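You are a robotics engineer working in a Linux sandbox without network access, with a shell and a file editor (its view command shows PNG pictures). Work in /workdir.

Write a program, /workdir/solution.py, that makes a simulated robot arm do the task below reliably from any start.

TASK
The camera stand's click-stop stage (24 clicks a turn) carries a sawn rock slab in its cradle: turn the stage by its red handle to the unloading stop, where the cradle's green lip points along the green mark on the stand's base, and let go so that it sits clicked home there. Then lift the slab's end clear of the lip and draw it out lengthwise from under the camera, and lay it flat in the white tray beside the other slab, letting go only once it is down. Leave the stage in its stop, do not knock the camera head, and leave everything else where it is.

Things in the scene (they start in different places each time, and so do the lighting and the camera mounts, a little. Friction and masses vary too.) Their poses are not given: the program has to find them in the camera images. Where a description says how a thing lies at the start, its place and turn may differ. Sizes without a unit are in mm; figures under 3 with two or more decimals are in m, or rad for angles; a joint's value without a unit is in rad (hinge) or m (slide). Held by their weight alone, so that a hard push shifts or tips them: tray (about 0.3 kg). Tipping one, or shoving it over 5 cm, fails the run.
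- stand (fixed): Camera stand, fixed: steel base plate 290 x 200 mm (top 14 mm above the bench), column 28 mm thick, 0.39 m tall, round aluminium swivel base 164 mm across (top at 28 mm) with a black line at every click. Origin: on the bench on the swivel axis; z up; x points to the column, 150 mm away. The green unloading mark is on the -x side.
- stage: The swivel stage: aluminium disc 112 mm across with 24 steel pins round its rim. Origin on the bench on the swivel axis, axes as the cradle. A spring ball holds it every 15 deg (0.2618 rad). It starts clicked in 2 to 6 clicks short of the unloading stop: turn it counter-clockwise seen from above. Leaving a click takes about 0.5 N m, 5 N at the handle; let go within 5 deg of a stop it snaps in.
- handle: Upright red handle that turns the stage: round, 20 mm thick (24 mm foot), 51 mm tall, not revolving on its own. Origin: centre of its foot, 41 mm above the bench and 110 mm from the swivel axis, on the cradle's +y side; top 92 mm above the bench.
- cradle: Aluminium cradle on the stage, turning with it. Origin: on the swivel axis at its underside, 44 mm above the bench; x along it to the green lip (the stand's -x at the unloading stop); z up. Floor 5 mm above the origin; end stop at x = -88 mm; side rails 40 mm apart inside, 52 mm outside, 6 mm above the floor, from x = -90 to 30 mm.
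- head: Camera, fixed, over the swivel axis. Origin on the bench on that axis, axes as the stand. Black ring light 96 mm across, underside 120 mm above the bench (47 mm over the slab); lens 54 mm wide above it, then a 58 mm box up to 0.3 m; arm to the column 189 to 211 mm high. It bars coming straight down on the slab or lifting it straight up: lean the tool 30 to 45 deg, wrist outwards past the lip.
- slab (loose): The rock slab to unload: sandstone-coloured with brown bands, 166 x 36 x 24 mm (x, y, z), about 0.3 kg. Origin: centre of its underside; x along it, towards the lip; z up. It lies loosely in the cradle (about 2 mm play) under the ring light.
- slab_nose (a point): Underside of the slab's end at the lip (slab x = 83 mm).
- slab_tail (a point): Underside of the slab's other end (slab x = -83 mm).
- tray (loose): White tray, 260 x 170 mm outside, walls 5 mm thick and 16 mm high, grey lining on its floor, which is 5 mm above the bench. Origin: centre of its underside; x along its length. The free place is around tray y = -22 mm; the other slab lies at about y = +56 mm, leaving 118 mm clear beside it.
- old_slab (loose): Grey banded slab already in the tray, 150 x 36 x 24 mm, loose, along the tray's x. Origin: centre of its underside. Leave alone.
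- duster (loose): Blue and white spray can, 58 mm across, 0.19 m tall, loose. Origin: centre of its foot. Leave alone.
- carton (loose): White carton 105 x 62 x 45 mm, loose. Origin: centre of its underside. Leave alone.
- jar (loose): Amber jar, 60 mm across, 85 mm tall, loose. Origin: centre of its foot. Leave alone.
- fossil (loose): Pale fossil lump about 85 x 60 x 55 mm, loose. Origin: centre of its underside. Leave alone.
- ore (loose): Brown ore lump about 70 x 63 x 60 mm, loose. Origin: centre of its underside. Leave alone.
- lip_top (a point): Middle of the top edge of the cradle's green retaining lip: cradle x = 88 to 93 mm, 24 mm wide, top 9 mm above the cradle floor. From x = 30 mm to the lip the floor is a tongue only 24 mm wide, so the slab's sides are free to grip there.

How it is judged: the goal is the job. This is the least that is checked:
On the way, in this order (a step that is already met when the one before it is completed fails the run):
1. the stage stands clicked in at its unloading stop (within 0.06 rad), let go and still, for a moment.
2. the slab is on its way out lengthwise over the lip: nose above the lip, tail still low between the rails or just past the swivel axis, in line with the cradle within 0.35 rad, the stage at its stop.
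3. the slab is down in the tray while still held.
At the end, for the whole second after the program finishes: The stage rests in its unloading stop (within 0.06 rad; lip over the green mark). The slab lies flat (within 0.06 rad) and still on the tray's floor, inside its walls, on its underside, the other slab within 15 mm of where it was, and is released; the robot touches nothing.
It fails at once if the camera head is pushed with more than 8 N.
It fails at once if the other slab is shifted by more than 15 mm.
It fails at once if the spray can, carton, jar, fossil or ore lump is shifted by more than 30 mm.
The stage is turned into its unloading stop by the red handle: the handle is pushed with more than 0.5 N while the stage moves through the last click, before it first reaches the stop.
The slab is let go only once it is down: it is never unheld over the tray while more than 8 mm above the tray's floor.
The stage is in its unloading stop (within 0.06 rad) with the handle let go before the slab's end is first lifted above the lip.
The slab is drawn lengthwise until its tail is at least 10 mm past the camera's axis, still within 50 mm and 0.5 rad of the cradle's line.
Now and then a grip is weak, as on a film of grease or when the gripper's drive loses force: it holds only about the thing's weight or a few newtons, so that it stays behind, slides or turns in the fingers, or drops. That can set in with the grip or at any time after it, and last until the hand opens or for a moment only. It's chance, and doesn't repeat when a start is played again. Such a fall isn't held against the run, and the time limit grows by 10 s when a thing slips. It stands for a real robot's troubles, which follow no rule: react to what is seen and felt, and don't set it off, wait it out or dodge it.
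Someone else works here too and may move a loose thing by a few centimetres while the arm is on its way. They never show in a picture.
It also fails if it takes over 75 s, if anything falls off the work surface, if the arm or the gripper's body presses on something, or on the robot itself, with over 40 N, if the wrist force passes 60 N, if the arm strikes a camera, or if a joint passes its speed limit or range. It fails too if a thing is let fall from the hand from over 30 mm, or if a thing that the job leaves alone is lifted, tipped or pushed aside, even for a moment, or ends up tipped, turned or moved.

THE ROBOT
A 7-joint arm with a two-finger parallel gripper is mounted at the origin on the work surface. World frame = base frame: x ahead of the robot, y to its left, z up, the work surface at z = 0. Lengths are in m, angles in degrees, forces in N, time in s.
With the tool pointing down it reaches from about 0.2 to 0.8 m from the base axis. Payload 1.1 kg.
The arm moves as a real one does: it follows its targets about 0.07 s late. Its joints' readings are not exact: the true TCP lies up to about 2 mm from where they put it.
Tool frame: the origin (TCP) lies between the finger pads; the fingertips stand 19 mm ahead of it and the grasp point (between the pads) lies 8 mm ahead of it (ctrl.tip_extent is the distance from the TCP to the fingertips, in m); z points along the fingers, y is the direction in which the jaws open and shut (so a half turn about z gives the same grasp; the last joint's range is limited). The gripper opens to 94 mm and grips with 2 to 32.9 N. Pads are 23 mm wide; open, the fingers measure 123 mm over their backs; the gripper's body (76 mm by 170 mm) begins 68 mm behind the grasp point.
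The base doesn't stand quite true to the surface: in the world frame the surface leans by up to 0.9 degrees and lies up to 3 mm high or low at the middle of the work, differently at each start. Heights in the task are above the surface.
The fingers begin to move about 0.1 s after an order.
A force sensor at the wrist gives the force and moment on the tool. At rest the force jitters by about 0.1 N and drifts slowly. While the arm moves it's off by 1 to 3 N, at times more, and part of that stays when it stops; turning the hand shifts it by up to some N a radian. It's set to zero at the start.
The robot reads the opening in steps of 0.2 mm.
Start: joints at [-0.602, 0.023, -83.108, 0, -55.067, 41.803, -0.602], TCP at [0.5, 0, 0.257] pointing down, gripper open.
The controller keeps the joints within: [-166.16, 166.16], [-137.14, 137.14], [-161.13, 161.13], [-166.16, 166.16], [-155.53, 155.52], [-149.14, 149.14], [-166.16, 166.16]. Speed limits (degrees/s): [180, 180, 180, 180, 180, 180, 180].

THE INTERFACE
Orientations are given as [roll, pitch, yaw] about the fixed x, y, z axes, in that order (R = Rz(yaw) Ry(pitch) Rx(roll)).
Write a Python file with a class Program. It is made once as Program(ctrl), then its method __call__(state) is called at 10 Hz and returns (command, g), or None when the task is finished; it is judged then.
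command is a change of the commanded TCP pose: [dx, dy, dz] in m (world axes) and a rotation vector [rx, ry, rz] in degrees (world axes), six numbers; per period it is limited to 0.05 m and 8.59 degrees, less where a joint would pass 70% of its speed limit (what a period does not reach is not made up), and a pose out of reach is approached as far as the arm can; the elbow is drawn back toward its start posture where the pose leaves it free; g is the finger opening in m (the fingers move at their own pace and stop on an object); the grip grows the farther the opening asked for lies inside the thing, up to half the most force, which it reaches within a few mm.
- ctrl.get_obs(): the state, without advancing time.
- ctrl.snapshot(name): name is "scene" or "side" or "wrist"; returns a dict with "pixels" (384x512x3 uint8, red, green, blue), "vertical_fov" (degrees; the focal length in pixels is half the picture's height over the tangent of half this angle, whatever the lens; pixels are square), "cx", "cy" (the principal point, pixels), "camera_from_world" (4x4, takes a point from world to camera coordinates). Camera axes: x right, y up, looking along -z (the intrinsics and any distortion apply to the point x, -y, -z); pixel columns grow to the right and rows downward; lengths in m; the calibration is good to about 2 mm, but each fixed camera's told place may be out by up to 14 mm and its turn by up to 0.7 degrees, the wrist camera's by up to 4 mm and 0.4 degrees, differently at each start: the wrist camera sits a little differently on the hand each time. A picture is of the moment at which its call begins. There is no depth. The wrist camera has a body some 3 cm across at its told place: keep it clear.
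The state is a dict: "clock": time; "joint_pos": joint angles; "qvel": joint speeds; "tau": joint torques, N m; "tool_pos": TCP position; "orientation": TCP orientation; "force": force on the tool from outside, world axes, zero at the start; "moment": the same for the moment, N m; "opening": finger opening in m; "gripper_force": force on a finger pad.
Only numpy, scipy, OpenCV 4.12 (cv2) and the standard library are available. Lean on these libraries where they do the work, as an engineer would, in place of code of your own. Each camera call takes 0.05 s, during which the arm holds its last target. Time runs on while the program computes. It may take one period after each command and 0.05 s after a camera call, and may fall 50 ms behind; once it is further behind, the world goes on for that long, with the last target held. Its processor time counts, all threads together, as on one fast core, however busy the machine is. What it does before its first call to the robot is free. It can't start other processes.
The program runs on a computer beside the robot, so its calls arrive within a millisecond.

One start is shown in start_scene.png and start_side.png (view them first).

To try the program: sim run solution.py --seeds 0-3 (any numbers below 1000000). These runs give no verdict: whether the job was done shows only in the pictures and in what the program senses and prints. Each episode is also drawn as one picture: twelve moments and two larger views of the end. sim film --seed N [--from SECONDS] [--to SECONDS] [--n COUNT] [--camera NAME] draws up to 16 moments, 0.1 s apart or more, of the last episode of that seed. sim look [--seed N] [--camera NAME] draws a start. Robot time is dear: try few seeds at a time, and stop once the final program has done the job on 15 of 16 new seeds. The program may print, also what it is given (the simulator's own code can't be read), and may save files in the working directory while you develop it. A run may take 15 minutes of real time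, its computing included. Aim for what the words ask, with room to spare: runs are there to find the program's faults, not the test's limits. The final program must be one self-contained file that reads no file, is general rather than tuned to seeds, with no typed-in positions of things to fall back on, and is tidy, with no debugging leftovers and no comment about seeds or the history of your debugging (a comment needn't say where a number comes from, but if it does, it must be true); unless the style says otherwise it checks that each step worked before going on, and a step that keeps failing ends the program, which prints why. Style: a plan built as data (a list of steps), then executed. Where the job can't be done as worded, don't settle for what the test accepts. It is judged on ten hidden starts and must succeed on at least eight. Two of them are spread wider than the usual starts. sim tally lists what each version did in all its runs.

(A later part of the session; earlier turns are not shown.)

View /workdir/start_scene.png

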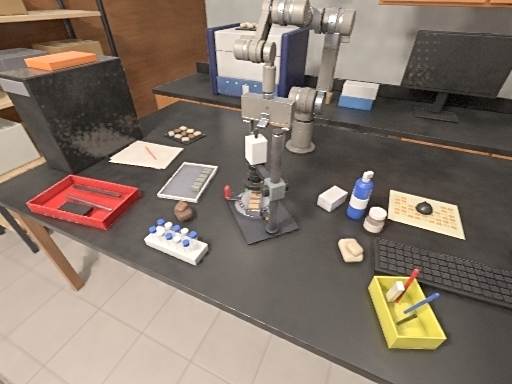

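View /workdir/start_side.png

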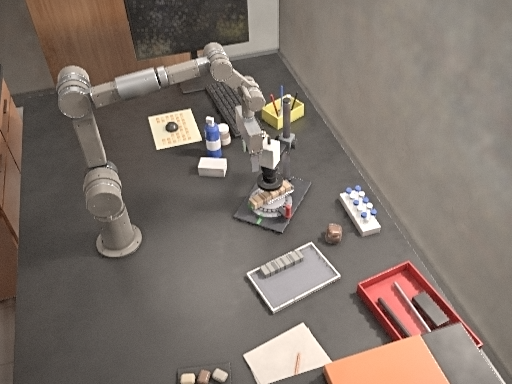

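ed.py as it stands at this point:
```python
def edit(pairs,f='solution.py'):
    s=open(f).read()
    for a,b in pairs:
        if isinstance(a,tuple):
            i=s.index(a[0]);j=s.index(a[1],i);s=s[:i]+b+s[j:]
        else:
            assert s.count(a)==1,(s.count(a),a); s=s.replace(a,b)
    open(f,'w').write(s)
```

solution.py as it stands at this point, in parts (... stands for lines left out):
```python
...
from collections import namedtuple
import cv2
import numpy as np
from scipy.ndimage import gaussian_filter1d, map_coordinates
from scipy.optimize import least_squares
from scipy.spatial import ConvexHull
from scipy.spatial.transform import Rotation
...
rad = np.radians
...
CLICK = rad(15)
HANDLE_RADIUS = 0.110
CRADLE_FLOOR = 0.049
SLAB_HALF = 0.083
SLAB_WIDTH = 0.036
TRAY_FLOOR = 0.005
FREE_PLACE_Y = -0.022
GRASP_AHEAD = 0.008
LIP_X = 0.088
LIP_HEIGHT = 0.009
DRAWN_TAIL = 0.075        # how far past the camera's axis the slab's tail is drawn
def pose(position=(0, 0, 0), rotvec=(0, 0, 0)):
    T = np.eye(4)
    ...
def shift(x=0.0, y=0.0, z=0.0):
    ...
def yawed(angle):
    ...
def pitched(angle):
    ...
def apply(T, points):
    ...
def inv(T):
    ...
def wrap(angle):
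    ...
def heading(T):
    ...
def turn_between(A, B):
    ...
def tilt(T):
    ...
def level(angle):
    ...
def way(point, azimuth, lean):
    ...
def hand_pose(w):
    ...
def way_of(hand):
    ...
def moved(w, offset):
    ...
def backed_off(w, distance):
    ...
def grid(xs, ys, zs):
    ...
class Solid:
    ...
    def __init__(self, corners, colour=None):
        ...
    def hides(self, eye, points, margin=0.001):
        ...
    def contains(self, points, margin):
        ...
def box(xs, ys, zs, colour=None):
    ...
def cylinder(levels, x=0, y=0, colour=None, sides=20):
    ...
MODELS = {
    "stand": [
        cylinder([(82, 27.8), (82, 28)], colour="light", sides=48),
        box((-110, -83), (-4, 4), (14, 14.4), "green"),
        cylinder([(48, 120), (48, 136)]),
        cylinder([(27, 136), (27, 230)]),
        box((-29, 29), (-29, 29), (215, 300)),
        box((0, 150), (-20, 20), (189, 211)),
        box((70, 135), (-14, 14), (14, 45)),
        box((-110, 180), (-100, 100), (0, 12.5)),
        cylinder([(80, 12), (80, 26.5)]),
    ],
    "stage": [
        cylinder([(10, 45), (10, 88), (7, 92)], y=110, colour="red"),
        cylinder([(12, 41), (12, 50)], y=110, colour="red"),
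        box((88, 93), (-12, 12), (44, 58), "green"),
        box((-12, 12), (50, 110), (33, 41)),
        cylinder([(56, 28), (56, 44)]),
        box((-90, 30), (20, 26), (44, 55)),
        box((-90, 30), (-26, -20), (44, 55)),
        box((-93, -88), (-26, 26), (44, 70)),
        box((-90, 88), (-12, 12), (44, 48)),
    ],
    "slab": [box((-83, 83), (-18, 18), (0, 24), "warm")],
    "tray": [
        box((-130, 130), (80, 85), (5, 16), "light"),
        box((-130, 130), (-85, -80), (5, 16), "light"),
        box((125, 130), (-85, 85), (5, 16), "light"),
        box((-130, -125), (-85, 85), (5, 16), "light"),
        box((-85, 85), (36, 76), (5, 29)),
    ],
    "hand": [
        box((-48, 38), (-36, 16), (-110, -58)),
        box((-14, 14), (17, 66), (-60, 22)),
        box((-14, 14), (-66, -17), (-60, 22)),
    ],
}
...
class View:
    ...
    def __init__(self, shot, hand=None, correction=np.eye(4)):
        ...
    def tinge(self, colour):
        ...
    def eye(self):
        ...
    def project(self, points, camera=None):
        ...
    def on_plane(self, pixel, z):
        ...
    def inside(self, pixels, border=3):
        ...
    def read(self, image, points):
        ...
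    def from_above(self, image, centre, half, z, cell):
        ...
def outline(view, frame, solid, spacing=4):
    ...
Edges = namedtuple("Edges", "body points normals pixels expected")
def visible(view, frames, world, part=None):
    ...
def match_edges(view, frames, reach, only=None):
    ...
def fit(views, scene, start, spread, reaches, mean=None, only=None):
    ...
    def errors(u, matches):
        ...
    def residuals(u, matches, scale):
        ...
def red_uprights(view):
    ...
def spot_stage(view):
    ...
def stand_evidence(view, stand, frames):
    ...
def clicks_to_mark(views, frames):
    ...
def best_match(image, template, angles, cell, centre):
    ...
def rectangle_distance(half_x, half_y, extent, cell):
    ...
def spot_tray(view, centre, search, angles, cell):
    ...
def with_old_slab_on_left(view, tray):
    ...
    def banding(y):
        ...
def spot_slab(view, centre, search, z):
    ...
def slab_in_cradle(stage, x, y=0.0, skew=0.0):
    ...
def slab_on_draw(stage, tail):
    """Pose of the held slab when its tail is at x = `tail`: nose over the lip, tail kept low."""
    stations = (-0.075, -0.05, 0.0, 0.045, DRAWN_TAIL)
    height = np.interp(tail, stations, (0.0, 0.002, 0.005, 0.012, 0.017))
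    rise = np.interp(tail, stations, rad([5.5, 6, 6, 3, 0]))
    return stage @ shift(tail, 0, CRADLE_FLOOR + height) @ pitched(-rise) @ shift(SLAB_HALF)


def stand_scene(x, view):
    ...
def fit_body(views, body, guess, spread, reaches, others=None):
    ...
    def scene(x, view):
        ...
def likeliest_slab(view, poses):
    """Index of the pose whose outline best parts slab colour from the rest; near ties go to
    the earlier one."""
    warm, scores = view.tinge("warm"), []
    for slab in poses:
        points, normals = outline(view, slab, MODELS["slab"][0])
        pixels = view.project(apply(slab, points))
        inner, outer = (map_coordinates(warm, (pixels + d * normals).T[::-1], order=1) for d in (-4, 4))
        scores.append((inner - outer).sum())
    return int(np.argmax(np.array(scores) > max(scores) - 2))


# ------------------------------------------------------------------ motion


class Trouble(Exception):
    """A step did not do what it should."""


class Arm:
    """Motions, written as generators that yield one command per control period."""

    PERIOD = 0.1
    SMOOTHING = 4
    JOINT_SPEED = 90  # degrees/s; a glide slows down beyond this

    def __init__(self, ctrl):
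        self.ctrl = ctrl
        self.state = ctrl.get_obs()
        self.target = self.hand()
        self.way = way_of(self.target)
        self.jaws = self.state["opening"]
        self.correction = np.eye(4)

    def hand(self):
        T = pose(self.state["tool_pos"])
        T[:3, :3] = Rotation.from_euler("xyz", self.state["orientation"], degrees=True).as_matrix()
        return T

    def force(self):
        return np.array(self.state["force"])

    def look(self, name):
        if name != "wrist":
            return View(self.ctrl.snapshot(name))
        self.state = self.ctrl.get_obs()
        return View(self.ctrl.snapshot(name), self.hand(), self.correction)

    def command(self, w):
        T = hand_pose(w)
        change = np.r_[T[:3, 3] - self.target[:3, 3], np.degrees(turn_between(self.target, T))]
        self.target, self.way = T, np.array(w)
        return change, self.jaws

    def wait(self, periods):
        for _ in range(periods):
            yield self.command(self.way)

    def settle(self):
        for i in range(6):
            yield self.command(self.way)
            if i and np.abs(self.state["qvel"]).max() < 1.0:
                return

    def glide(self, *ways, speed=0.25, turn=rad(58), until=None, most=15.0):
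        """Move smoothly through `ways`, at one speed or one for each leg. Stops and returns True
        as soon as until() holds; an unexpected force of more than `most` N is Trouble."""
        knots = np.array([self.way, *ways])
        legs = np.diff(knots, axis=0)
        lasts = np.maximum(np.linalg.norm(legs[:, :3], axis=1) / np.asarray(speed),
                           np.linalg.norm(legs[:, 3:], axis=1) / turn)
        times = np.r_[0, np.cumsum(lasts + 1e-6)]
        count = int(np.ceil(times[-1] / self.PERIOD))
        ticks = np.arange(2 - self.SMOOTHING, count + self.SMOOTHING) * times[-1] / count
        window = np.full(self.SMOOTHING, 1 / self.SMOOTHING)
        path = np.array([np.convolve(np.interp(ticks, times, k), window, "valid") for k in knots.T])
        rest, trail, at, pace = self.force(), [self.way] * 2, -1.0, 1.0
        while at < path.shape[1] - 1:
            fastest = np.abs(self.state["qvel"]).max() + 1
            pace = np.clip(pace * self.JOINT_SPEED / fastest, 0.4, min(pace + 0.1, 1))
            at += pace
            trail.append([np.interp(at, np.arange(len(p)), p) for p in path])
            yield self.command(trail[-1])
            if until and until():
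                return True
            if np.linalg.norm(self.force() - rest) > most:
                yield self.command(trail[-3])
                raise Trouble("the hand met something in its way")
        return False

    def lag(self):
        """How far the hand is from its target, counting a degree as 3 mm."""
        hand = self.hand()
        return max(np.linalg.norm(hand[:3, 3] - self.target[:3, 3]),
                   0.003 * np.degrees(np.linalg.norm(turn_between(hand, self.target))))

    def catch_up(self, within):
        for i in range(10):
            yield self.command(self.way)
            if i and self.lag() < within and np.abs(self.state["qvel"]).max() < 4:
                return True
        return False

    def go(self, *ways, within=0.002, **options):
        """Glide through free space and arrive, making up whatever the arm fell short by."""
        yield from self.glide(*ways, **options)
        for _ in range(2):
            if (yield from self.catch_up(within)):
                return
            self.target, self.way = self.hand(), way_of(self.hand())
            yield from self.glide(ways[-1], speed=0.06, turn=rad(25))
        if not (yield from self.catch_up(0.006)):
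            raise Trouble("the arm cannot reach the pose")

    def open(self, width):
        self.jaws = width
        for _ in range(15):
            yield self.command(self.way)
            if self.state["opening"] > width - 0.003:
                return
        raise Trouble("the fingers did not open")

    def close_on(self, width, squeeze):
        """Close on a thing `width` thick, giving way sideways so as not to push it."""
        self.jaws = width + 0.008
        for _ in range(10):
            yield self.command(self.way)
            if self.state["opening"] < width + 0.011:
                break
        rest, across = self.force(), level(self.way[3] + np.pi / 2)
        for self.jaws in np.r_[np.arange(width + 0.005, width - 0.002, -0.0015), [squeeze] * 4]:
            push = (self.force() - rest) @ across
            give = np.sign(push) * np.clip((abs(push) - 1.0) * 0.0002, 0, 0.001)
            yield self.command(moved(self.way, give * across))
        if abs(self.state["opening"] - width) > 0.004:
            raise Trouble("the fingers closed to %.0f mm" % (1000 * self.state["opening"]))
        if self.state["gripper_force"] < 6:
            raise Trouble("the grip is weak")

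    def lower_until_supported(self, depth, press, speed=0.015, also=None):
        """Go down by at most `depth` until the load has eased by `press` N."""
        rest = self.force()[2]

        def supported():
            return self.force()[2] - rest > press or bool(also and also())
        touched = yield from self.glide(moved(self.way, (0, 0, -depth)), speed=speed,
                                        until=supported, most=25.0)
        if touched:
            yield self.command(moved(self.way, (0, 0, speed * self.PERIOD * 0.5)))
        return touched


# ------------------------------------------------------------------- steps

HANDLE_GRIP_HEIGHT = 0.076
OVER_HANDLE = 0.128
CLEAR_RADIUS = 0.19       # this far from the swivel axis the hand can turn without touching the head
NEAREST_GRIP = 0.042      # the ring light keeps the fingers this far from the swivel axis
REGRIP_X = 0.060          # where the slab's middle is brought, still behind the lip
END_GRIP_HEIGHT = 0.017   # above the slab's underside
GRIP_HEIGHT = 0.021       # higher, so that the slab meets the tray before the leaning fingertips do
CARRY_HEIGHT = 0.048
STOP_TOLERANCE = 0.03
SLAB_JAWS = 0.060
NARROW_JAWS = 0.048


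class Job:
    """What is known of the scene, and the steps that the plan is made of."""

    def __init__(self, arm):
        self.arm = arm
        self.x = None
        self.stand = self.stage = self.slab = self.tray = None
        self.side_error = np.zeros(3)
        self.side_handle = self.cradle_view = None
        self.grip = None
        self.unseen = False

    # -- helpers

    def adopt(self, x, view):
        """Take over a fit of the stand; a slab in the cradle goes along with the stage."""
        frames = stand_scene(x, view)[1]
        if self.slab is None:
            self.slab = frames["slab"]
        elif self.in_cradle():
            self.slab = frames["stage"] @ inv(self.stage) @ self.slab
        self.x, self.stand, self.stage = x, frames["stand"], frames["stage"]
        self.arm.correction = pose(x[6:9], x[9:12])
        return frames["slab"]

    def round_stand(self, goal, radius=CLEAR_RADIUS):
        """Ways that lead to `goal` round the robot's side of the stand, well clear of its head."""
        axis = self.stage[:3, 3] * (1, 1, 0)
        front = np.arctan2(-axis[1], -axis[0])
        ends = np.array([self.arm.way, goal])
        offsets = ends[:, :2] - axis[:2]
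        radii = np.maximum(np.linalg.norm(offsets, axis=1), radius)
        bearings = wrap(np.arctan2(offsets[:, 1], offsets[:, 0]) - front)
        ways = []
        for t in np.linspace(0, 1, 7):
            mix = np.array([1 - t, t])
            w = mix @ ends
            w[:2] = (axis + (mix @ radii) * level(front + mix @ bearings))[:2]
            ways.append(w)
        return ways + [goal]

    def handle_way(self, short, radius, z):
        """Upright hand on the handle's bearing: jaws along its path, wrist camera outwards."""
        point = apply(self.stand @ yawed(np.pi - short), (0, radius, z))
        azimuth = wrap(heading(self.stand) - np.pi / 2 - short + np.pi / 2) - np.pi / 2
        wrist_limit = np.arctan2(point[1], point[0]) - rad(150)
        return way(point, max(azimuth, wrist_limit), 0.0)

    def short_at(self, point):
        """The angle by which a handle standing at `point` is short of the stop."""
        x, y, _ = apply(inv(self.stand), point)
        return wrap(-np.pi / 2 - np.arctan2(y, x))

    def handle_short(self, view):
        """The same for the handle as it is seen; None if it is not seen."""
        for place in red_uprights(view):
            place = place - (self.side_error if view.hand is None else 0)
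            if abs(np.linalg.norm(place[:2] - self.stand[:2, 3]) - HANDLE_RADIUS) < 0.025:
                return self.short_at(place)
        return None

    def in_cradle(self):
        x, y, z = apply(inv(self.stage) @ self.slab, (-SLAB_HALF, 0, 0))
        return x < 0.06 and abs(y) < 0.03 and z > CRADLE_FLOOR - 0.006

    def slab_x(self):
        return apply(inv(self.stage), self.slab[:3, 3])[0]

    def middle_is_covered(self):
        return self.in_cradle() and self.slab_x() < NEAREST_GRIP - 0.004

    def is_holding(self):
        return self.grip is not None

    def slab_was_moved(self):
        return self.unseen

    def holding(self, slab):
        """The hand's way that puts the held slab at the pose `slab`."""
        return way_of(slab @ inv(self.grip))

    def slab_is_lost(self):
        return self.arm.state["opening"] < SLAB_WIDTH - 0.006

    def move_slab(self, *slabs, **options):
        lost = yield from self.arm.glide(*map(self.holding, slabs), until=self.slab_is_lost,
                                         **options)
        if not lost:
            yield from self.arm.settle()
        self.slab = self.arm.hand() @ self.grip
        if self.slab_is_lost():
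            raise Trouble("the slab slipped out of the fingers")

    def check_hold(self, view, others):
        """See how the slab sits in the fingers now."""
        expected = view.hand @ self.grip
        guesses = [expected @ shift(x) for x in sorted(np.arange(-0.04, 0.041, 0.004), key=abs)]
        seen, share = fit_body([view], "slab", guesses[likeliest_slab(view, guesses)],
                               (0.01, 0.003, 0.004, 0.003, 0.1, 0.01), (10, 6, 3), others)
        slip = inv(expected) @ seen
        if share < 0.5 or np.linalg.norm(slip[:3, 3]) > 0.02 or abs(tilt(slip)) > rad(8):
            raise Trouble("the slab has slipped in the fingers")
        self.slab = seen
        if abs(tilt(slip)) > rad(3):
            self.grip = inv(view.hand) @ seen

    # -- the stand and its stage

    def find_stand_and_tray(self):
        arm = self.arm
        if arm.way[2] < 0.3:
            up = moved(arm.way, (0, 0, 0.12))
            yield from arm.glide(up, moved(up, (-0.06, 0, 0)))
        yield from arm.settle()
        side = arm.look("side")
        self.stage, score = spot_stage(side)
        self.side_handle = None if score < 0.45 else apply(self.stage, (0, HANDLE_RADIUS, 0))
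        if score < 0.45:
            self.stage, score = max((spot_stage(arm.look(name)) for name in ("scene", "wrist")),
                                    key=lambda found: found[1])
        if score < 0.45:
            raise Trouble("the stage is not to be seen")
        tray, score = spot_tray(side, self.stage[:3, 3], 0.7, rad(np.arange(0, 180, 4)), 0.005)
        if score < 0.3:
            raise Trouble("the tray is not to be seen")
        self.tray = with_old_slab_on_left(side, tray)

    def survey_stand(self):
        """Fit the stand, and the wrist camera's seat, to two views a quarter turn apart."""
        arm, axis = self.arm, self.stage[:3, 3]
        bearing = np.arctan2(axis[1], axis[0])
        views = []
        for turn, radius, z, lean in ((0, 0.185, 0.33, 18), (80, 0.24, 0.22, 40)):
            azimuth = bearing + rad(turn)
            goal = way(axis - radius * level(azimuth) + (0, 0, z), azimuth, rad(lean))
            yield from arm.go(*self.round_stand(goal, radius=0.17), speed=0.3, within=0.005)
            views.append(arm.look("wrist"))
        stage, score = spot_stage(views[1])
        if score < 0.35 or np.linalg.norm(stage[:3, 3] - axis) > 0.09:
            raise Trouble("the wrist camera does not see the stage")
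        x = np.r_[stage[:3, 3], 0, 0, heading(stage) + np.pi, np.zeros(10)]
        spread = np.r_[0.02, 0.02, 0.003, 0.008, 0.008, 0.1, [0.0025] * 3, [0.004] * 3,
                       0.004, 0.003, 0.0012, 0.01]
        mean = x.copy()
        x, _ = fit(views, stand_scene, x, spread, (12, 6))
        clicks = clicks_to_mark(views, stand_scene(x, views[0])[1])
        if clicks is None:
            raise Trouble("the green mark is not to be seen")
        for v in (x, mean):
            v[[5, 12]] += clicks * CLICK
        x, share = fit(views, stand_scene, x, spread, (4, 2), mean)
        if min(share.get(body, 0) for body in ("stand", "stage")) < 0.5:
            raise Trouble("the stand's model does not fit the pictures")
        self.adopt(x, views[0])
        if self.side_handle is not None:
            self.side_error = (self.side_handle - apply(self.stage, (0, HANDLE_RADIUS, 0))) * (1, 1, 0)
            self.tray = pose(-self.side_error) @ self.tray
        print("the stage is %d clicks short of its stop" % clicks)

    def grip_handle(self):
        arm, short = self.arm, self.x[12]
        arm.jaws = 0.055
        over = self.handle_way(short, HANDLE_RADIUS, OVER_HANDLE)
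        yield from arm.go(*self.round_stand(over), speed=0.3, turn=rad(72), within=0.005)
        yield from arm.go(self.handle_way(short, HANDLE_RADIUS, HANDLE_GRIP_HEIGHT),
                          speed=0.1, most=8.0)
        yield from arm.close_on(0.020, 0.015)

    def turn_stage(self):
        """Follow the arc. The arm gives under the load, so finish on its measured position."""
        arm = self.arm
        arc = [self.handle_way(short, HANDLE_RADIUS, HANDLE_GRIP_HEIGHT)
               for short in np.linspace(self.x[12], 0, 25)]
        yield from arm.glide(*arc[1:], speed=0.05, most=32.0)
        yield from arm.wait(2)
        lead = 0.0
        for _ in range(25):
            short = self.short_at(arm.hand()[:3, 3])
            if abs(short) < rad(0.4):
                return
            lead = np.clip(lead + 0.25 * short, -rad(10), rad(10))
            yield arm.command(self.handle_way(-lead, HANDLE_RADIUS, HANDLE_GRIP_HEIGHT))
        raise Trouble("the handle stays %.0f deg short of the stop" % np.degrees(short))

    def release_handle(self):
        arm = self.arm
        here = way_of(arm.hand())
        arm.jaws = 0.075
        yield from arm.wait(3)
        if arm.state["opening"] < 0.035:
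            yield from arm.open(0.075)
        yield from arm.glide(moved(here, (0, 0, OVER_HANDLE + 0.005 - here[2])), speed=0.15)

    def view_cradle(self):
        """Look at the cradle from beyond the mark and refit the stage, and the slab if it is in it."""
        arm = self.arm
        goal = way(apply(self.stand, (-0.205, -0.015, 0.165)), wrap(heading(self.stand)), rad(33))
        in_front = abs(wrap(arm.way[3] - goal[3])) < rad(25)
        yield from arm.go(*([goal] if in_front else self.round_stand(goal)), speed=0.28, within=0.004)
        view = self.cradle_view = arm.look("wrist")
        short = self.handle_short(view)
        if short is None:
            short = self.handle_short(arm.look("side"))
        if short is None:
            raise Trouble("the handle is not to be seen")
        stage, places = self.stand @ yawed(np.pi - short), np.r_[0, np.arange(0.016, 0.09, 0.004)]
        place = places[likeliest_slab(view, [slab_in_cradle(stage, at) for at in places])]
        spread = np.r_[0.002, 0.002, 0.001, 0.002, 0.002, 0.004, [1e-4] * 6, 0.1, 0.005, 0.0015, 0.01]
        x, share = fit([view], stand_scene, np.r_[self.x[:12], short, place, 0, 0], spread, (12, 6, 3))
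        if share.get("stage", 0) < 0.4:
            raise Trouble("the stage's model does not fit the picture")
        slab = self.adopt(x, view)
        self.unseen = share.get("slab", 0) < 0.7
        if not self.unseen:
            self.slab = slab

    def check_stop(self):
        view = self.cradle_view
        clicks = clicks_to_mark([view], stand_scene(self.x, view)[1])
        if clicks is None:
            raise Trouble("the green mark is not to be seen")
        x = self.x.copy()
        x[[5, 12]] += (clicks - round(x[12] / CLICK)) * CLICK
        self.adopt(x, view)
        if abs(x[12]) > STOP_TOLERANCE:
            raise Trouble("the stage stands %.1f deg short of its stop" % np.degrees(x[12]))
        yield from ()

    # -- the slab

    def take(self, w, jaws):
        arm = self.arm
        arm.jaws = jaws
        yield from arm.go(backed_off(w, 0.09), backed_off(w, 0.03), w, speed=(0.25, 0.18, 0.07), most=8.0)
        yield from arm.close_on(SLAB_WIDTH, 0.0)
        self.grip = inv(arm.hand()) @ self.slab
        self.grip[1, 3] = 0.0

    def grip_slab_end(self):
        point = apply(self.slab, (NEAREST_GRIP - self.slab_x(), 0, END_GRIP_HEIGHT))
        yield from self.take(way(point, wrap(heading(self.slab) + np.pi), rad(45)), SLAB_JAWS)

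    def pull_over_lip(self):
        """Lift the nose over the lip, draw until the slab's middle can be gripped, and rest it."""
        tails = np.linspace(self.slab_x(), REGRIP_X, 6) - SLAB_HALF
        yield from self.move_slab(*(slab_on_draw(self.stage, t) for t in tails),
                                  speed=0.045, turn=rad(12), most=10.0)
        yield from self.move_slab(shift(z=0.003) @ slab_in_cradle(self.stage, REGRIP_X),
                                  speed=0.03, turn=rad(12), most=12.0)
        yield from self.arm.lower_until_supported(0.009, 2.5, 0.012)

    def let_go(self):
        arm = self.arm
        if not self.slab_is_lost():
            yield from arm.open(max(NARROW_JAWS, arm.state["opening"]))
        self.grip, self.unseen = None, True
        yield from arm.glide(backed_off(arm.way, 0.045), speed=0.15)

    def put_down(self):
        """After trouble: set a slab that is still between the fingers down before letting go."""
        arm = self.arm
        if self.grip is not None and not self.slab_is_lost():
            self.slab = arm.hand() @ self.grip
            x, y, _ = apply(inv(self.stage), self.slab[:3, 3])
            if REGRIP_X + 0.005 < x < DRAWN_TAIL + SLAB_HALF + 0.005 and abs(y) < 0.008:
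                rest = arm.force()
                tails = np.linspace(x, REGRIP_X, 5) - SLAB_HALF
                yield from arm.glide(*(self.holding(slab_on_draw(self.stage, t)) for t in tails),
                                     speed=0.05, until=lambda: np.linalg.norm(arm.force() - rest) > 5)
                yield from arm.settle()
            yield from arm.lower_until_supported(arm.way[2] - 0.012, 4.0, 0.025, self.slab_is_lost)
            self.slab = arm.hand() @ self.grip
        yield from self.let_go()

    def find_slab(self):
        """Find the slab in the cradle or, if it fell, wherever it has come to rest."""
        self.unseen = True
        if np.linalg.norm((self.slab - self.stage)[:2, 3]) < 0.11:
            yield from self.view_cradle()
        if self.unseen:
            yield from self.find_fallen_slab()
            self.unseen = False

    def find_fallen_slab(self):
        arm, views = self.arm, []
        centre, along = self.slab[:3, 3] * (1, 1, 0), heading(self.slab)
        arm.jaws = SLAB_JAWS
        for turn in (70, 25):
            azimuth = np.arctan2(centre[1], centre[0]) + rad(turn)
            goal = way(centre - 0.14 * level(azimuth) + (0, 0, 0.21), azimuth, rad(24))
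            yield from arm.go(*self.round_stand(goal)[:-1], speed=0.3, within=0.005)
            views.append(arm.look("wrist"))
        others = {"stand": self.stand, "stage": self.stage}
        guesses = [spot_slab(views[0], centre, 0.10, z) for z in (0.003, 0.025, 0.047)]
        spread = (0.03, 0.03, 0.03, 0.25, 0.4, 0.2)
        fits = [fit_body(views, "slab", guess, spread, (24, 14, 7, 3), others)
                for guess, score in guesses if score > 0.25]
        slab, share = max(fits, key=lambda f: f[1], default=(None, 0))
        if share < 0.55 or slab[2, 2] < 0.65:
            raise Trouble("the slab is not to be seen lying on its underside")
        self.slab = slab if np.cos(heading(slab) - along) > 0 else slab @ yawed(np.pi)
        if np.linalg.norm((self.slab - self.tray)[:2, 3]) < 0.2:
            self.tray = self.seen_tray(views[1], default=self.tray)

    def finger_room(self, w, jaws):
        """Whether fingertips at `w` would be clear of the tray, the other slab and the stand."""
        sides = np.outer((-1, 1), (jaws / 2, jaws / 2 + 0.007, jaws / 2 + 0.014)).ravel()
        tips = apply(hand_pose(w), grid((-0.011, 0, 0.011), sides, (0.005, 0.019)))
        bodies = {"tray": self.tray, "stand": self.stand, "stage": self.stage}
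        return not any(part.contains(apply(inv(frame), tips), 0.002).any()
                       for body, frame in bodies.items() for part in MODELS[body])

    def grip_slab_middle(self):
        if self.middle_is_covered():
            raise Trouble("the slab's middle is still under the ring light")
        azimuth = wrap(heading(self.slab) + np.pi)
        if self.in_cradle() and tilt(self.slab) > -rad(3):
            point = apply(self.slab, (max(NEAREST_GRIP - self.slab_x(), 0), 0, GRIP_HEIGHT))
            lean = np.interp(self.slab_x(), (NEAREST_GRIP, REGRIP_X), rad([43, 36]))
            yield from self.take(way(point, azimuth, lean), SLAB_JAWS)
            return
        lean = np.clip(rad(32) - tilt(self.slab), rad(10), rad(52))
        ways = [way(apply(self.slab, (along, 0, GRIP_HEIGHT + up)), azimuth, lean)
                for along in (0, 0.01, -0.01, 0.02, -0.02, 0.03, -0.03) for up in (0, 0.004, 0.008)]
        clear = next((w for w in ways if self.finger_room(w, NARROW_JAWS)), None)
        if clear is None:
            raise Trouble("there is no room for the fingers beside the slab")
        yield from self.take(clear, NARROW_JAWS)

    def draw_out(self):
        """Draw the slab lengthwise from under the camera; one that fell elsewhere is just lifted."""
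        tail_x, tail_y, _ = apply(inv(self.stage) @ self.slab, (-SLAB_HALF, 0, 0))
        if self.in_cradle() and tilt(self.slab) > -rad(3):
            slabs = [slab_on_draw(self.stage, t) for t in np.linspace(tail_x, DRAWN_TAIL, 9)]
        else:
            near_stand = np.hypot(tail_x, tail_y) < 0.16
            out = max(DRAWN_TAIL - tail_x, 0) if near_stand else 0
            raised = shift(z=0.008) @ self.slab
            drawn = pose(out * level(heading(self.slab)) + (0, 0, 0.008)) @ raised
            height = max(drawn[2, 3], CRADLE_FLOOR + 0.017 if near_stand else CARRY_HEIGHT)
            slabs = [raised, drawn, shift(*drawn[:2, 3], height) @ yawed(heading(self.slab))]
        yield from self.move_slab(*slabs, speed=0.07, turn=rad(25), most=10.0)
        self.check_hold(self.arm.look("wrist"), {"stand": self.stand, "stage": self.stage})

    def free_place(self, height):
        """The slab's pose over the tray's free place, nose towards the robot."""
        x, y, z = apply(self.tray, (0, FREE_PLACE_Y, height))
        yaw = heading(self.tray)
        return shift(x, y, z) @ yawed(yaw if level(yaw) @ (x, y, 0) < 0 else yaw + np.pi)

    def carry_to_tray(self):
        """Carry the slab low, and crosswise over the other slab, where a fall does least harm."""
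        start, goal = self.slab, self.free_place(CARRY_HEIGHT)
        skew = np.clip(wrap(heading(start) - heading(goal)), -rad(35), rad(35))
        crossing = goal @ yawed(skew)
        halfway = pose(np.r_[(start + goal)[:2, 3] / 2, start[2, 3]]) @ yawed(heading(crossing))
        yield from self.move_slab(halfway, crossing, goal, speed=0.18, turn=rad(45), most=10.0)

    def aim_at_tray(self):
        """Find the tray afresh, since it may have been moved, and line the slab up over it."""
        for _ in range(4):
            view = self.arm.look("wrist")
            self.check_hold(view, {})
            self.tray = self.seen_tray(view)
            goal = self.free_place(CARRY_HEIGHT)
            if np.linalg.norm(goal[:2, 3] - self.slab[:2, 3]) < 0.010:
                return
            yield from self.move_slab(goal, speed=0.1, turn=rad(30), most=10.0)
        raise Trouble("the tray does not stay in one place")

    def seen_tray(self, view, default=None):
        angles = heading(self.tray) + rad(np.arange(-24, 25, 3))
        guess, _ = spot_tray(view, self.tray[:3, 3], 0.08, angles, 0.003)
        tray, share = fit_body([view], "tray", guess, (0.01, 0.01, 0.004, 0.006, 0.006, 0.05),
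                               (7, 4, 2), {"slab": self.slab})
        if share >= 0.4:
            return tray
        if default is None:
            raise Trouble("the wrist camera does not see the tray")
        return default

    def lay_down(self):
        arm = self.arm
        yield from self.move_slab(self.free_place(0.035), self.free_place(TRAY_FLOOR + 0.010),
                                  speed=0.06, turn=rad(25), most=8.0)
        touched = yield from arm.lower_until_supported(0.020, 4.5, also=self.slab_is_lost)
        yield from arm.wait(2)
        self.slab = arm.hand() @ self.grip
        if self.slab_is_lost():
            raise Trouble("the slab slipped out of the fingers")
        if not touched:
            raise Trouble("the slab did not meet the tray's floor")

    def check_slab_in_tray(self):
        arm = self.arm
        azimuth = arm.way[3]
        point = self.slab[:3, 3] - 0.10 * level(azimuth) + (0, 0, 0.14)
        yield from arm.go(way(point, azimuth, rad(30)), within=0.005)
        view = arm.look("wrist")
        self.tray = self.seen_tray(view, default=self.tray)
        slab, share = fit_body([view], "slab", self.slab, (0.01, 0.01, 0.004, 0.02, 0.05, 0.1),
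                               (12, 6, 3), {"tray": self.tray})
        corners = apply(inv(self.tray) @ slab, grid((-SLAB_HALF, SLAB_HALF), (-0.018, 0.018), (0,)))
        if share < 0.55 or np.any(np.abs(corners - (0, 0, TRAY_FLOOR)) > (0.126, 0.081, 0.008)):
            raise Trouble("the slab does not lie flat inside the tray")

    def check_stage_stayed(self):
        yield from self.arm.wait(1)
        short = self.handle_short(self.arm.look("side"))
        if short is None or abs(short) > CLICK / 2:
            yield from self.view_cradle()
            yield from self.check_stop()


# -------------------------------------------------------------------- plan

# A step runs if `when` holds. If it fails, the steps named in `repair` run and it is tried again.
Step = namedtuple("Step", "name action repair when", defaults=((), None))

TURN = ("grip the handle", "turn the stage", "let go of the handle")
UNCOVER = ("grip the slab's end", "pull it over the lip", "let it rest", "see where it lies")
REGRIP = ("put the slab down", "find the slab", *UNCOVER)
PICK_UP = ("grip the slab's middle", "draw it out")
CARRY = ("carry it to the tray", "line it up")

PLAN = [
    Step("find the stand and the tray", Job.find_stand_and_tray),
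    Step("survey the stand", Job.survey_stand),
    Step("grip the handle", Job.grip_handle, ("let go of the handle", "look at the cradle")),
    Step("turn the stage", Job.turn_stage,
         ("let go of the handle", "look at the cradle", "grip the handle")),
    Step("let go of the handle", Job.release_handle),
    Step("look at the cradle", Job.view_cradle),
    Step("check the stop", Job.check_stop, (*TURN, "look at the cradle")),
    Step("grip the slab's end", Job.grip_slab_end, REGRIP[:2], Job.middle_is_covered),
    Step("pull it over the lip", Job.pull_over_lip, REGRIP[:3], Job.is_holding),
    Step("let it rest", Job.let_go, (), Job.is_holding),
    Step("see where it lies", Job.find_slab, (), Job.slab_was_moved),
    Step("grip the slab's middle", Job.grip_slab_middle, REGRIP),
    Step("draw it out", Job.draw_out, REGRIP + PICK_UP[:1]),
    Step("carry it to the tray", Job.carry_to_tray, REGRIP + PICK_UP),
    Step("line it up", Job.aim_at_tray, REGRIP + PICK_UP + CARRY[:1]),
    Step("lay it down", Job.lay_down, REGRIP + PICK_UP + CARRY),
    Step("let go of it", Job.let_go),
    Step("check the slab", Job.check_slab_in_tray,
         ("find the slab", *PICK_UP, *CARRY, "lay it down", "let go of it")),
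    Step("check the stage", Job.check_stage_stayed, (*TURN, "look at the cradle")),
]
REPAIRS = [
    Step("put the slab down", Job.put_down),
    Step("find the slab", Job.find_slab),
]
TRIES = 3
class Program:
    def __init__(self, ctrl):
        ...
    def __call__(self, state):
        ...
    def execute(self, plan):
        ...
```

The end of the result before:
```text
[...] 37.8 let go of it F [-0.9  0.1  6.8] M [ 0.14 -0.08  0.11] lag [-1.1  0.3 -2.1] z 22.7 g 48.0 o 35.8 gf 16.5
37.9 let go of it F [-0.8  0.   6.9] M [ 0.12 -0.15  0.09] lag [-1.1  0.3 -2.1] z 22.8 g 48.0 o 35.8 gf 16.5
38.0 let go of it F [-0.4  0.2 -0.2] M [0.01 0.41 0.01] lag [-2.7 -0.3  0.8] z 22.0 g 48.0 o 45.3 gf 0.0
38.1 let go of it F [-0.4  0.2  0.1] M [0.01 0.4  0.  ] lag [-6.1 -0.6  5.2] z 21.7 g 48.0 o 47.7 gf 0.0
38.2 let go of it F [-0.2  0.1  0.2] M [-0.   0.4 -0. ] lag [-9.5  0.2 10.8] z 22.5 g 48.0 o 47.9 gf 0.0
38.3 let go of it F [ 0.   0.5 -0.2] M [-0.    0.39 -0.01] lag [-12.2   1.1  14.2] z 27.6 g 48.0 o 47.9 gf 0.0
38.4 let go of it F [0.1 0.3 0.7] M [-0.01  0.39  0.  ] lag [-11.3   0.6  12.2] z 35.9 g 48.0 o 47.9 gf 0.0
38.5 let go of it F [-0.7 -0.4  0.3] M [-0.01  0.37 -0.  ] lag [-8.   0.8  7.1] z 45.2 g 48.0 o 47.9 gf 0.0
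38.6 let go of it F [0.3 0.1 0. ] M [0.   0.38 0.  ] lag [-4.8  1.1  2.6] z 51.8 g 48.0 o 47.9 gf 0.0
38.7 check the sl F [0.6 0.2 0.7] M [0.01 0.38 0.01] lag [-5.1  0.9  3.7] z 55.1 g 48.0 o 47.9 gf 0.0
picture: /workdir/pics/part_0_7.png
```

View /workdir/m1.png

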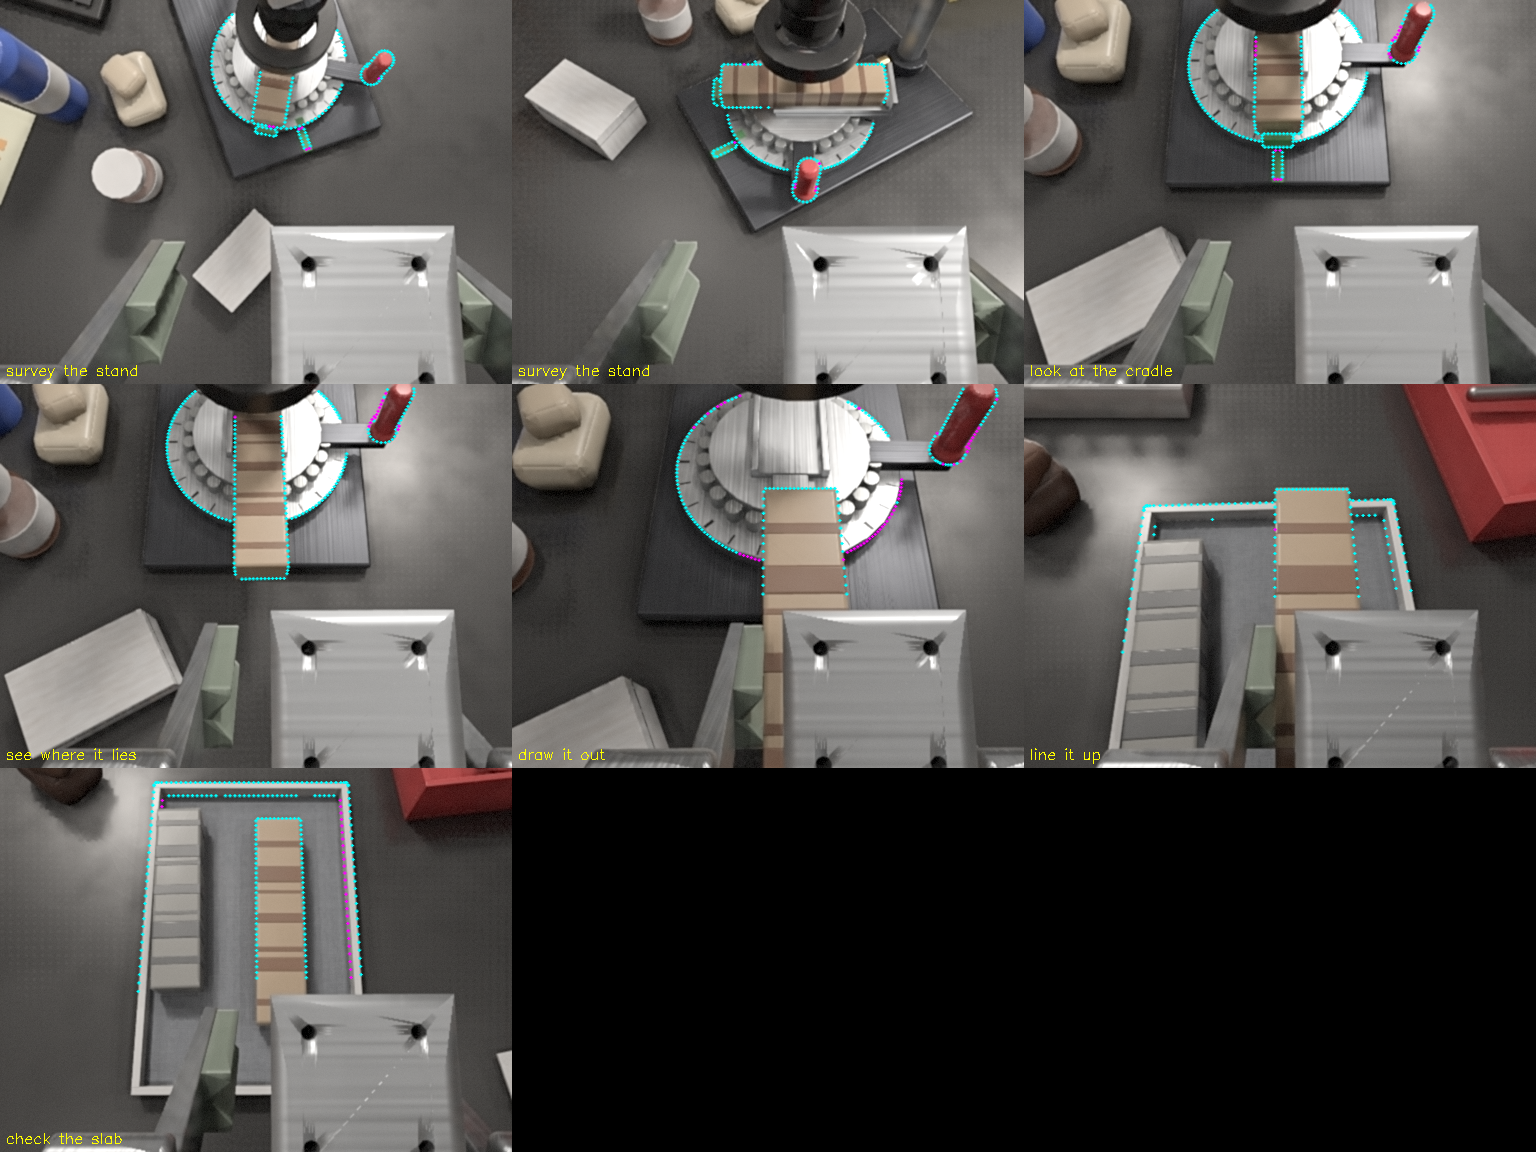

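```bash
cd /workdir; python3 - <<'E'
from ed import edit
edit([
("(0.0, 0.002, 0.005, 0.012, 0.017)","(0.002, 0.003, 0.005, 0.012, 0.017)"),
('''        yield from self.move_slab(*(slab_on_draw(self.stage, t) for t in tails),
                                  speed=0.045, turn=rad(12), most=10.0)''','''        slabs = [shift(z=0.003) @ self.slab] + [slab_on_draw(self.stage, t) for t in tails]
        yield from self.move_slab(*slabs, speed=[0.015] + [0.05] * len(tails), turn=rad(12), most=14.0)'''),
("speed=0.07, turn=rad(25), most=10.0)","speed=0.07, turn=rad(25), most=12.0)"),
('''        halfway = pose(np.r_[(start + goal)[:2, 3] / 2, start[2, 3]]) @ yawed(heading(crossing))
        yield from self.move_slab(halfway, crossing,''','''        back = (start - goal)[:2, 3]
        edge = goal[:2, 3] + back * min(0.11 / (np.linalg.norm(back) + 1e-6), 0.5)
        near = shift(*edge, start[2, 3]) @ yawed(heading(crossing))
        yield from self.move_slab(near, crossing,'''),
])
E
cat > fault.py <<'E'
def FAULT(s,st,r):
    key=int(abs(LOG['shots'][0][0]['camera_from_world'][0,3])*1e5) if LOG['shots'] else 0
    j=s.job; S=s.__dict__.setdefault('F',{}); t=st['clock']-getattr(j,'t0',0)
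    for i,(step,cond,kind) in enumerate(TABLE.get(key,[])):
        if i not in S and CUR[0]==step and cond(j,t,st): S[i]=st['clock']; print('  ** fault',kind,'at %.1f'%st['clock'],(j.arm.hand()@j.grip)[:3,3] if j.grip is not None else '')
        if S.get(i):
            if kind=='drop':
                if st['clock']-S[i]<.25: return r[0],0.046
            elif r[1]<0.01: return r[0],kind
            else: S[i]=0
    return r
def dgoal(j): return np.linalg.norm((j.arm.hand()@j.grip-j.free_place(0))[:2,3])
def sx(j): return (inv(j.stage)@j.arm.hand()@j.grip)[0,3]
E
cat > runf.sh <<'E'
python3 - <<P
s=open('tail.py').read().replace('#FAULT',open('fault.py').read()+open('table.py').read())
open('dev.py','w').write(open('solution.py').read()+s)
P
sim run dev.py --seeds $1
E
cat > table.py <<'E'
TABLE={53368:[('draw it out',lambda j,t,st:sx(j)>0.092,'drop')],
54045:[('carry it to the tray',lambda j,t,st:dgoal(j)<0.125,'drop')],
54679:[('carry it to the tray',lambda j,t,st:t>0.4,'drop')],
50336:[('pull it over the lip',lambda j,t,st:t>0.3,0.0359),('lay it down',lambda j,t,st:t>0.3,'drop')]}
E
bash runf.sh 0,3,6,7 2>&1 | cut -c1-150 | awk '/^seed/{p=0} /fault/{p=1} p||/^seed|peaks/'
```

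```text
seed 0: ran (49.03 s, 0.88 s of it while the program computed)
  peaks (forces smoothed over 0.04 s; joint_speed as a share of its limit): {'wrist_N': 17.31, 'joint_speed': 0.68}
      ** fault drop at 30.1 [0.446 0.041 0.067]
    29.2-30.7 draw it out | open 13.9 gf 0.0 Fmax 4.1 [ -33.  -34. -140.   41.  -52.   13.  -85.]
    30.7 s, draw it out: the slab slipped out of the fingers
    30.7-31.4 put the slab down | open 0.4 gf 0.0 Fmax 1.8 [ -41.  -41. -139.   40.  -59.   16.  -86.]
        fit slab [1, 1, 3, 16, -15, 21] [0.96]
        fit slab [4, 6, -19, 16, -14, 22] [0.96]
        fit slab [10, 9, -41, 16, -14, 22] [0.95]
    31.4-34.0 find the slab | open 60.0 gf 0.0 Fmax 2.8 [ -42.  -54. -126.   23.  -73.   24.  -65.]
    34.0-37.4 grip the slab's middle | open 35.8 gf 16.4 Fmax 3.9 [ -39.  -32. -143.   36.  -55.   10.  -91.]
        fit slab [0, 1, 1, 0, 11, 4] [0.98]
    37.4-38.8 draw it out | open 35.8 gf 16.4 Fmax 4.0 [ -38.  -37. -138.   32.  -61.   12.  -82.]
    38.8-43.0 carry it to the tray | open 35.8 gf 16.4 Fmax 4.8 [-59.  21. -90.  31. -33.  19. -66.]
        fit slab [-1, 2, 0, 0, -33, 3] [1.0]
        fit tray [2, 0, -1, 2, 1, -17] [0.88]
        tray at [ 0.494 -0.483 -0.001] moved [ 2. -8. -1.] -0.9
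    43.0-43.0 line it up | open 35.8 gf 16.4 Fmax 0.0 [-59.  21. -90.  31. -33.  19. -66.]
    43.0-45.6 lay it down | open 35.8 gf 16.5 Fmax 3.7 [-59.  25. -90.  33. -32.  15. -69.]
    45.6-46.5 let go of it | open 47.9 gf 0.0 Fmax 3.4 [-61.  20. -92.  32. -35.  17. -68.]
        fit tray [1, -1, -1, 3, 0, 1] [0.91]
        tray at [ 0.493 -0.482 -0.001] moved [-1.  0.  0.] 0.1
        fit slab [2, 1, 1, -6, -4, 8] [1.0]
    46.5-47.5 check the slab | open 47.9 gf 0.0 Fmax 2.3 [-67.   7. -95.  28. -42.  22. -67.]
    47.5-47.7 check the stage | open 47.9 gf 0.0 Fmax 0.3 [-67.   7. -95.  28. -42.  22. -67.]
    done: the stage is in its stop and the slab lies in the tray
    d/r_1799225404_53368.pkl
seed 3: ran (50.17 s, 1.07 s of it while the program computed)
  peaks (forces smoothed over 0.04 s; joint_speed as a share of its limit): {'wrist_N': 20.1, 'joint_speed': 0.64}
      ** fault drop at 33.8 [ 0.4977 -0.2932  0.0658]
    32.9-34.4 carry it to the tray | open 13.9 gf 0.0 Fmax 4.8 [ -58.   36.  -73.   40.  -43.   42. -112.]
    34.4 s, carry it to the tray: the slab slipped out of the fingers
    34.4-35.1 put the slab down | open 0.4 gf 0.0 Fmax 1.1 [ -61.   35.  -70.   39.  -44.   44. -111.]
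        fit slab [12, 15, -6, -20, -34, -21] [0.86]
        fit slab [9, 16, -28, -20, -33, -21] [0.86]
        fit slab [11, 25, -50, -20, -33, -21] [0.85]
        fit tray [-2, -1, 0, 0, -2, 20] [0.85]
        tray at [ 0.526 -0.39  -0.   ] moved [ -6. -11.  -0.] 1.2
    35.1-37.6 find the slab | open 60.0 gf 0.0 Fmax 2.9 [ -55.  -11. -102.   17.  -49.   23.  -47.]
    37.6-41.2 grip the slab's middle | open 35.8 gf 16.4 Fmax 3.0 [ -51.    5. -116.   41.  -39.   12.  -89.]
        fit slab [4, 2, 2, 0, 7, 4] [0.98]
    41.2-42.5 draw it out | open 35.8 gf 16.4 Fmax 4.9 [ -50.    0. -113.   35.  -42.   15.  -80.]
    42.5-44.0 carry it to the tray | open 35.8 gf 16.4 Fmax 4.6 [-54.  22. -88.  34. -37.  24. -82.]
        fit slab [0, 2, 2, 0, -8, 3] [0.98]
        fit tray [-1, -2, -1, 0, -1, 5] [0.84]
        tray at [ 0.528 -0.39  -0.001] moved [ 1. -1. -0.] 0.3
    44.0-44.0 line it up | open 35.8 gf 16.4 Fmax 0.0 [-54.  22. -88.  34. -37.  24. -82.]
    44.0-46.7 lay it down | open 35.8 gf 16.5 Fmax 5.7 [-54.  26. -89.  36. -36.  21. -86.]
    46.7-47.6 let go of it | open 47.9 gf 0.0 Fmax 5.6 [-56.  22. -90.  35. -38.  23. -85.]
        fit tray [-3, -1, -1, 1, -2, -1] [0.76]
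        tray at [ 0.527 -0.39  -0.001] moved [-1.  0. -0.] -0.0
        fit slab [2, 2, 5, 0, -1, 2] [1.0]
    47.6-48.6 check the slab | open 47.9 gf 0.0 Fmax 2.4 [-63.  12. -89.  31. -44.  29. -84.]
    48.6-48.8 check the stage | open 47.9 gf 0.0 Fmax 0.4 [-63.  12. -89.  31. -44.  29. -84.]
    done: the stage is in its stop and the slab lies in the tray
    d/r_1799225405_54045.pkl
seed 6: ran (61.19 s, 1.64 s of it while the program computed)
  peaks (forces smoothed over 0.04 s; joint_speed as a share of its limit): {'wrist_N': 22.11, 'joint_speed': 0.66}
      ** fault drop at 31.1 [ 0.4203 -0.0163  0.07  ]
    30.7-31.7 carry it to the tray | open 13.9 gf 0.0 Fmax 3.7 [ -48.  -12. -126.   46.  -47.   20. -101.]
    31.7 s, carry it to the tray: the slab slipped out of the fingers
    31.7-32.4 put the slab down | open 0.4 gf 0.0 Fmax 1.7 [ -53.  -15. -123.   44.  -51.   23. -100.]
        fit slab [-7, 1, 14, 164, -81, -14] [0.96]
        fit slab [5, 7, -8, 164, -81, -14] [0.97]
        fit slab [10, 15, -30, 164, -81, -14] [0.97]
    32.4-34.8 find the slab | open 60.0 gf 0.0 Fmax 3.4 [ -48.  -43. -122.   21.  -66.   22.  -57.]
    34.8-38.2 grip the slab's middle | open 35.8 gf 16.4 Fmax 2.5 [ -41.  -16. -134.   42.  -47.   12.  -96.]
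        fit slab [-4, 1, -5, 0, -39, 0] [0.77]
    38.2-39.5 draw it out | open 35.8 gf 16.4 Fmax 3.7 [ -36.  -22. -129.   34.  -52.   13.  -82.]
    39.5-42.7 carry it to the tray | open 35.8 gf 16.4 Fmax 4.4 [ -43.    9. -104.   27.  -33.   10.  -51.]
        fit slab [-7, 2, -5, 0, -91, 0] [0.69]
        fit tray [-1, 0, 3, -1, 1, -16] [0.84]
        tray at [ 0.55  -0.328  0.003] moved [ 1. -5.  3.] -0.9
    42.7-42.7 line it up | open 35.8 gf 16.4 Fmax 0.0 [ -43.    9. -104.   27.  -33.   10.  -51.]
    42.7-45.1 lay it down | open 35.8 gf 16.5 Fmax 6.9 [ -46.    9. -111.   41.  -30.    4.  -66.]
    45.1-46.0 let go of it | open 47.9 gf 0.0 Fmax 6.7 [ -48.    2. -114.   38.  -34.    5.  -63.]
        fit tray [-3, -2, 4, -1, 1, 0] [0.8]
        tray at [ 0.548 -0.328  0.004] moved [-2. -0.  1.] -0.0
        fit slab [4, 0, -7, 23, -10, -6] [0.99]
    46.0-47.0 check the slab | open 47.9 gf 0.0 Fmax 1.6 [ -50.  -10. -111.   23.  -43.   14.  -49.]
    47.0 s, check the slab: the slab does not lie flat inside the tray
        fit slab [4, -1, 7, -94, -33, 10] [0.99]
        fit slab [-1, -5, -15, -94, -34, 10] [0.99]
        fit slab [-3, -12, -37, -93, -34, 10] [0.99]
        fit tray [0, -2, 6, -1, 1, -3] [0.91]
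        tray at [ 0.55  -0.328  0.006] moved [ 1. -0.  2.] -0.2
    47.0-49.9 find the slab | open 60.0 gf 0.0 Fmax 2.2 [ -52.  -12. -103.   17.  -49.   23.  -47.]
    49.9-53.5 grip the slab's middle | open 35.8 gf 16.4 Fmax 1.9 [ -43.   13. -104.   25.  -32.    8.  -49.]
        fit slab [-3, 2, -3, 0, -28, 2] [0.91]
    53.5-54.6 draw it out | open 35.8 gf 16.4 Fmax 3.8 [ -43.    8. -105.   26.  -34.    9.  -49.]
    54.6-55.2 carry it to the tray | open 35.8 gf 16.4 Fmax 3.8 [ -43.    9. -103.   26.  -34.    9.  -49.]
        fit slab [-3, 2, -3, 0, -22, 1] [0.9]
        fit tray [-4, -2, 3, -1, 2, 3] [0.85]
        tray at [ 0.55  -0.328  0.003] moved [ 0.  1. -3.] 0.2
    55.2-55.2 line it up | open 35.8 gf 16.4 Fmax 0.0 [ -43.    9. -103.   26.  -34.    9.  -49.]
    55.2-57.7 lay it down | open 35.8 gf 16.4 Fmax 5.0 [ -43.   13. -105.   29.  -32.    7.  -54.]
    57.7-58.6 let go of it | open 47.9 gf 0.0 Fmax 5.0 [ -45.    6. -107.   28.  -35.    8.  -53.]
        fit tray [-3, -2, 4, -1, 1, 0] [0.81]
        tray at [ 0.548 -0.328  0.004] moved [-2. -0.  1.] -0.0
        fit slab [0, 2, -3, 14, -4, 4] [1.0]
    58.6-59.6 check the slab | open 47.9 gf 0.0 Fmax 1.6 [ -50.   -9. -110.   23.  -43.   15.  -50.]
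    59.6-59.8 check the stage | open 47.9 gf 0.0 Fmax 0.1 [ -50.   -9. -110.   23.  -43.   15.  -50.]
    done: the stage is in its stop and the slab lies in the tray
    d/r_1799225415_54679.pkl
seed 7: ran (50.69 s, 1.04 s of it while the program computed)
  peaks (forces smoothed over 0.04 s; joint_speed as a share of its limit): {'wrist_N': 20.3, 'joint_speed': 0.63}
      ** fault 0.0359 at 19.9 [0.5739 0.2057 0.0513]
    19.6-23.5 pull it over the lip | open 36.0 gf 3.6 Fmax 5.1 [  -6.  -17. -131.   43.  -39.    5.  -73.]
    23.5-24.4 let it rest | open 47.9 gf 0.0 Fmax 5.0 [ -10.  -24. -132.   40.  -44.    8.  -71.]
        fit None [574, 207, 2, 4, -1, 708, -1, 0, 2, 1, 1, 1, -9, 59, 1, -4] [1.0, 0.7, 0.95]
    24.4-25.3 see where it lies | open 47.9 gf 0.0 Fmax 2.1 [ -18.  -34. -127.   29.  -54.   16.  -64.]
    25.3-28.3 grip the slab's middle | open 35.8 gf 16.4 Fmax 2.8 [   1.   -8. -122.   35.  -37.    5.  -61.]
        fit slab [3, 0, 2, 0, 16, 2] [1.0]
    28.3-30.4 draw it out | open 35.8 gf 16.4 Fmax 4.4 [ -16.  -27. -137.   44.  -45.    9.  -79.]
    30.4-34.8 carry it to the tray | open 35.8 gf 16.4 Fmax 4.4 [ -45.   16. -100.   45.  -30.   11.  -74.]
        fit slab [4, 0, 2, 0, 29, 3] [1.0]
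        fit tray [-1, 1, -2, 0, 1, -21] [0.79]
        tray at [ 0.6   -0.329 -0.002] moved [-8. -4. -2.] 1.8
    34.8-34.8 line it up | open 35.8 gf 16.4 Fmax 0.0 [ -45.   16. -100.   45.  -30.   11.  -74.]
      ** fault drop at 35.1 [ 0.608  -0.3468  0.0484]
    34.8-35.7 lay it down | open 13.9 gf 0.0 Fmax 2.7 [ -47.   19. -100.   49.  -30.   11.  -81.]
    35.7 s, lay it down: the slab slipped out of the fingers
    35.7-36.4 put the slab down | open 0.4 gf 0.0 Fmax 7.2 [ -49.   14. -103.   47.  -33.   12.  -80.]
        fit slab [2, 1, 0, 38, 29, 50] [1.0]
        fit slab [8, 6, -22, 39, 27, -37] [1.0]
        fit slab [11, 10, -44, 38, 29, 50] [1.0]
        fit tray [5, 0, 0, -1, 0, -1] [0.95]
        tray at [ 0.603 -0.331  0.   ] moved [ 3. -1.  2.] -0.1
    36.4-39.1 find the slab | open 60.0 gf 0.0 Fmax 2.3 [-48.  -5. -97.  17. -47.  24. -45.]
    39.1-42.7 grip the slab's middle | open 35.8 gf 16.4 Fmax 3.0 [-42.  25. -90.  30. -32.  14. -62.]
        fit slab [3, 0, 0, 0, 5, 3] [1.0]
    42.7-43.9 draw it out | open 35.8 gf 16.4 Fmax 4.0 [-42.  20. -90.  30. -34.  15. -61.]
    43.9-44.6 carry it to the tray | open 35.8 gf 16.4 Fmax 3.5 [-42.  19. -92.  30. -34.  15. -60.]
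        fit slab [-1, 0, 0, 0, 12, 3] [0.94]
        fit tray [-2, -1, -2, 0, 1, 2] [0.87]
        tray at [ 0.599 -0.33  -0.002] moved [-4.  1. -2.] 0.1
    44.6-44.6 line it up | open 35.8 gf 16.4 Fmax 0.0 [-42.  19. -92.  30. -34.  15. -60.]
    44.6-47.2 lay it down | open 35.8 gf 16.5 Fmax 7.1 [-43.  23. -93.  33. -32.  12. -64.]
    47.2-48.1 let go of it | open 47.9 gf 0.0 Fmax 6.9 [-44.  17. -96.  31. -35.  13. -64.]
        fit tray [0, -2, -1, 0, 1, -2] [0.63]
        tray at [ 0.598 -0.33  -0.001] moved [-2. -1.  0.] -0.1
        fit slab [2, 1, 1, -2, -2, 6] [1.0]
    48.1-49.1 check the slab | open 47.9 gf 0.0 Fmax 1.7 [-50.   4. -99.  27. -42.  19. -62.]
    49.1-49.3 check the stage | open 47.9 gf 0.0 Fmax 0.1 [-50.   4. -99.  27. -42.  19. -62.]
    done: the stage is in its stop and the slab lies in the tray
    d/r_1799225405_50336.pkl
seed 0 drawn, picture: /workdir/pics/film_35_0.png
seed 3 drawn, picture: /workdir/pics/film_35_3.png
seed 6 drawn, picture: /workdir/pics/film_35_6.png
seed 7 drawn, picture: /workdir/pics/film_35_7.png
```

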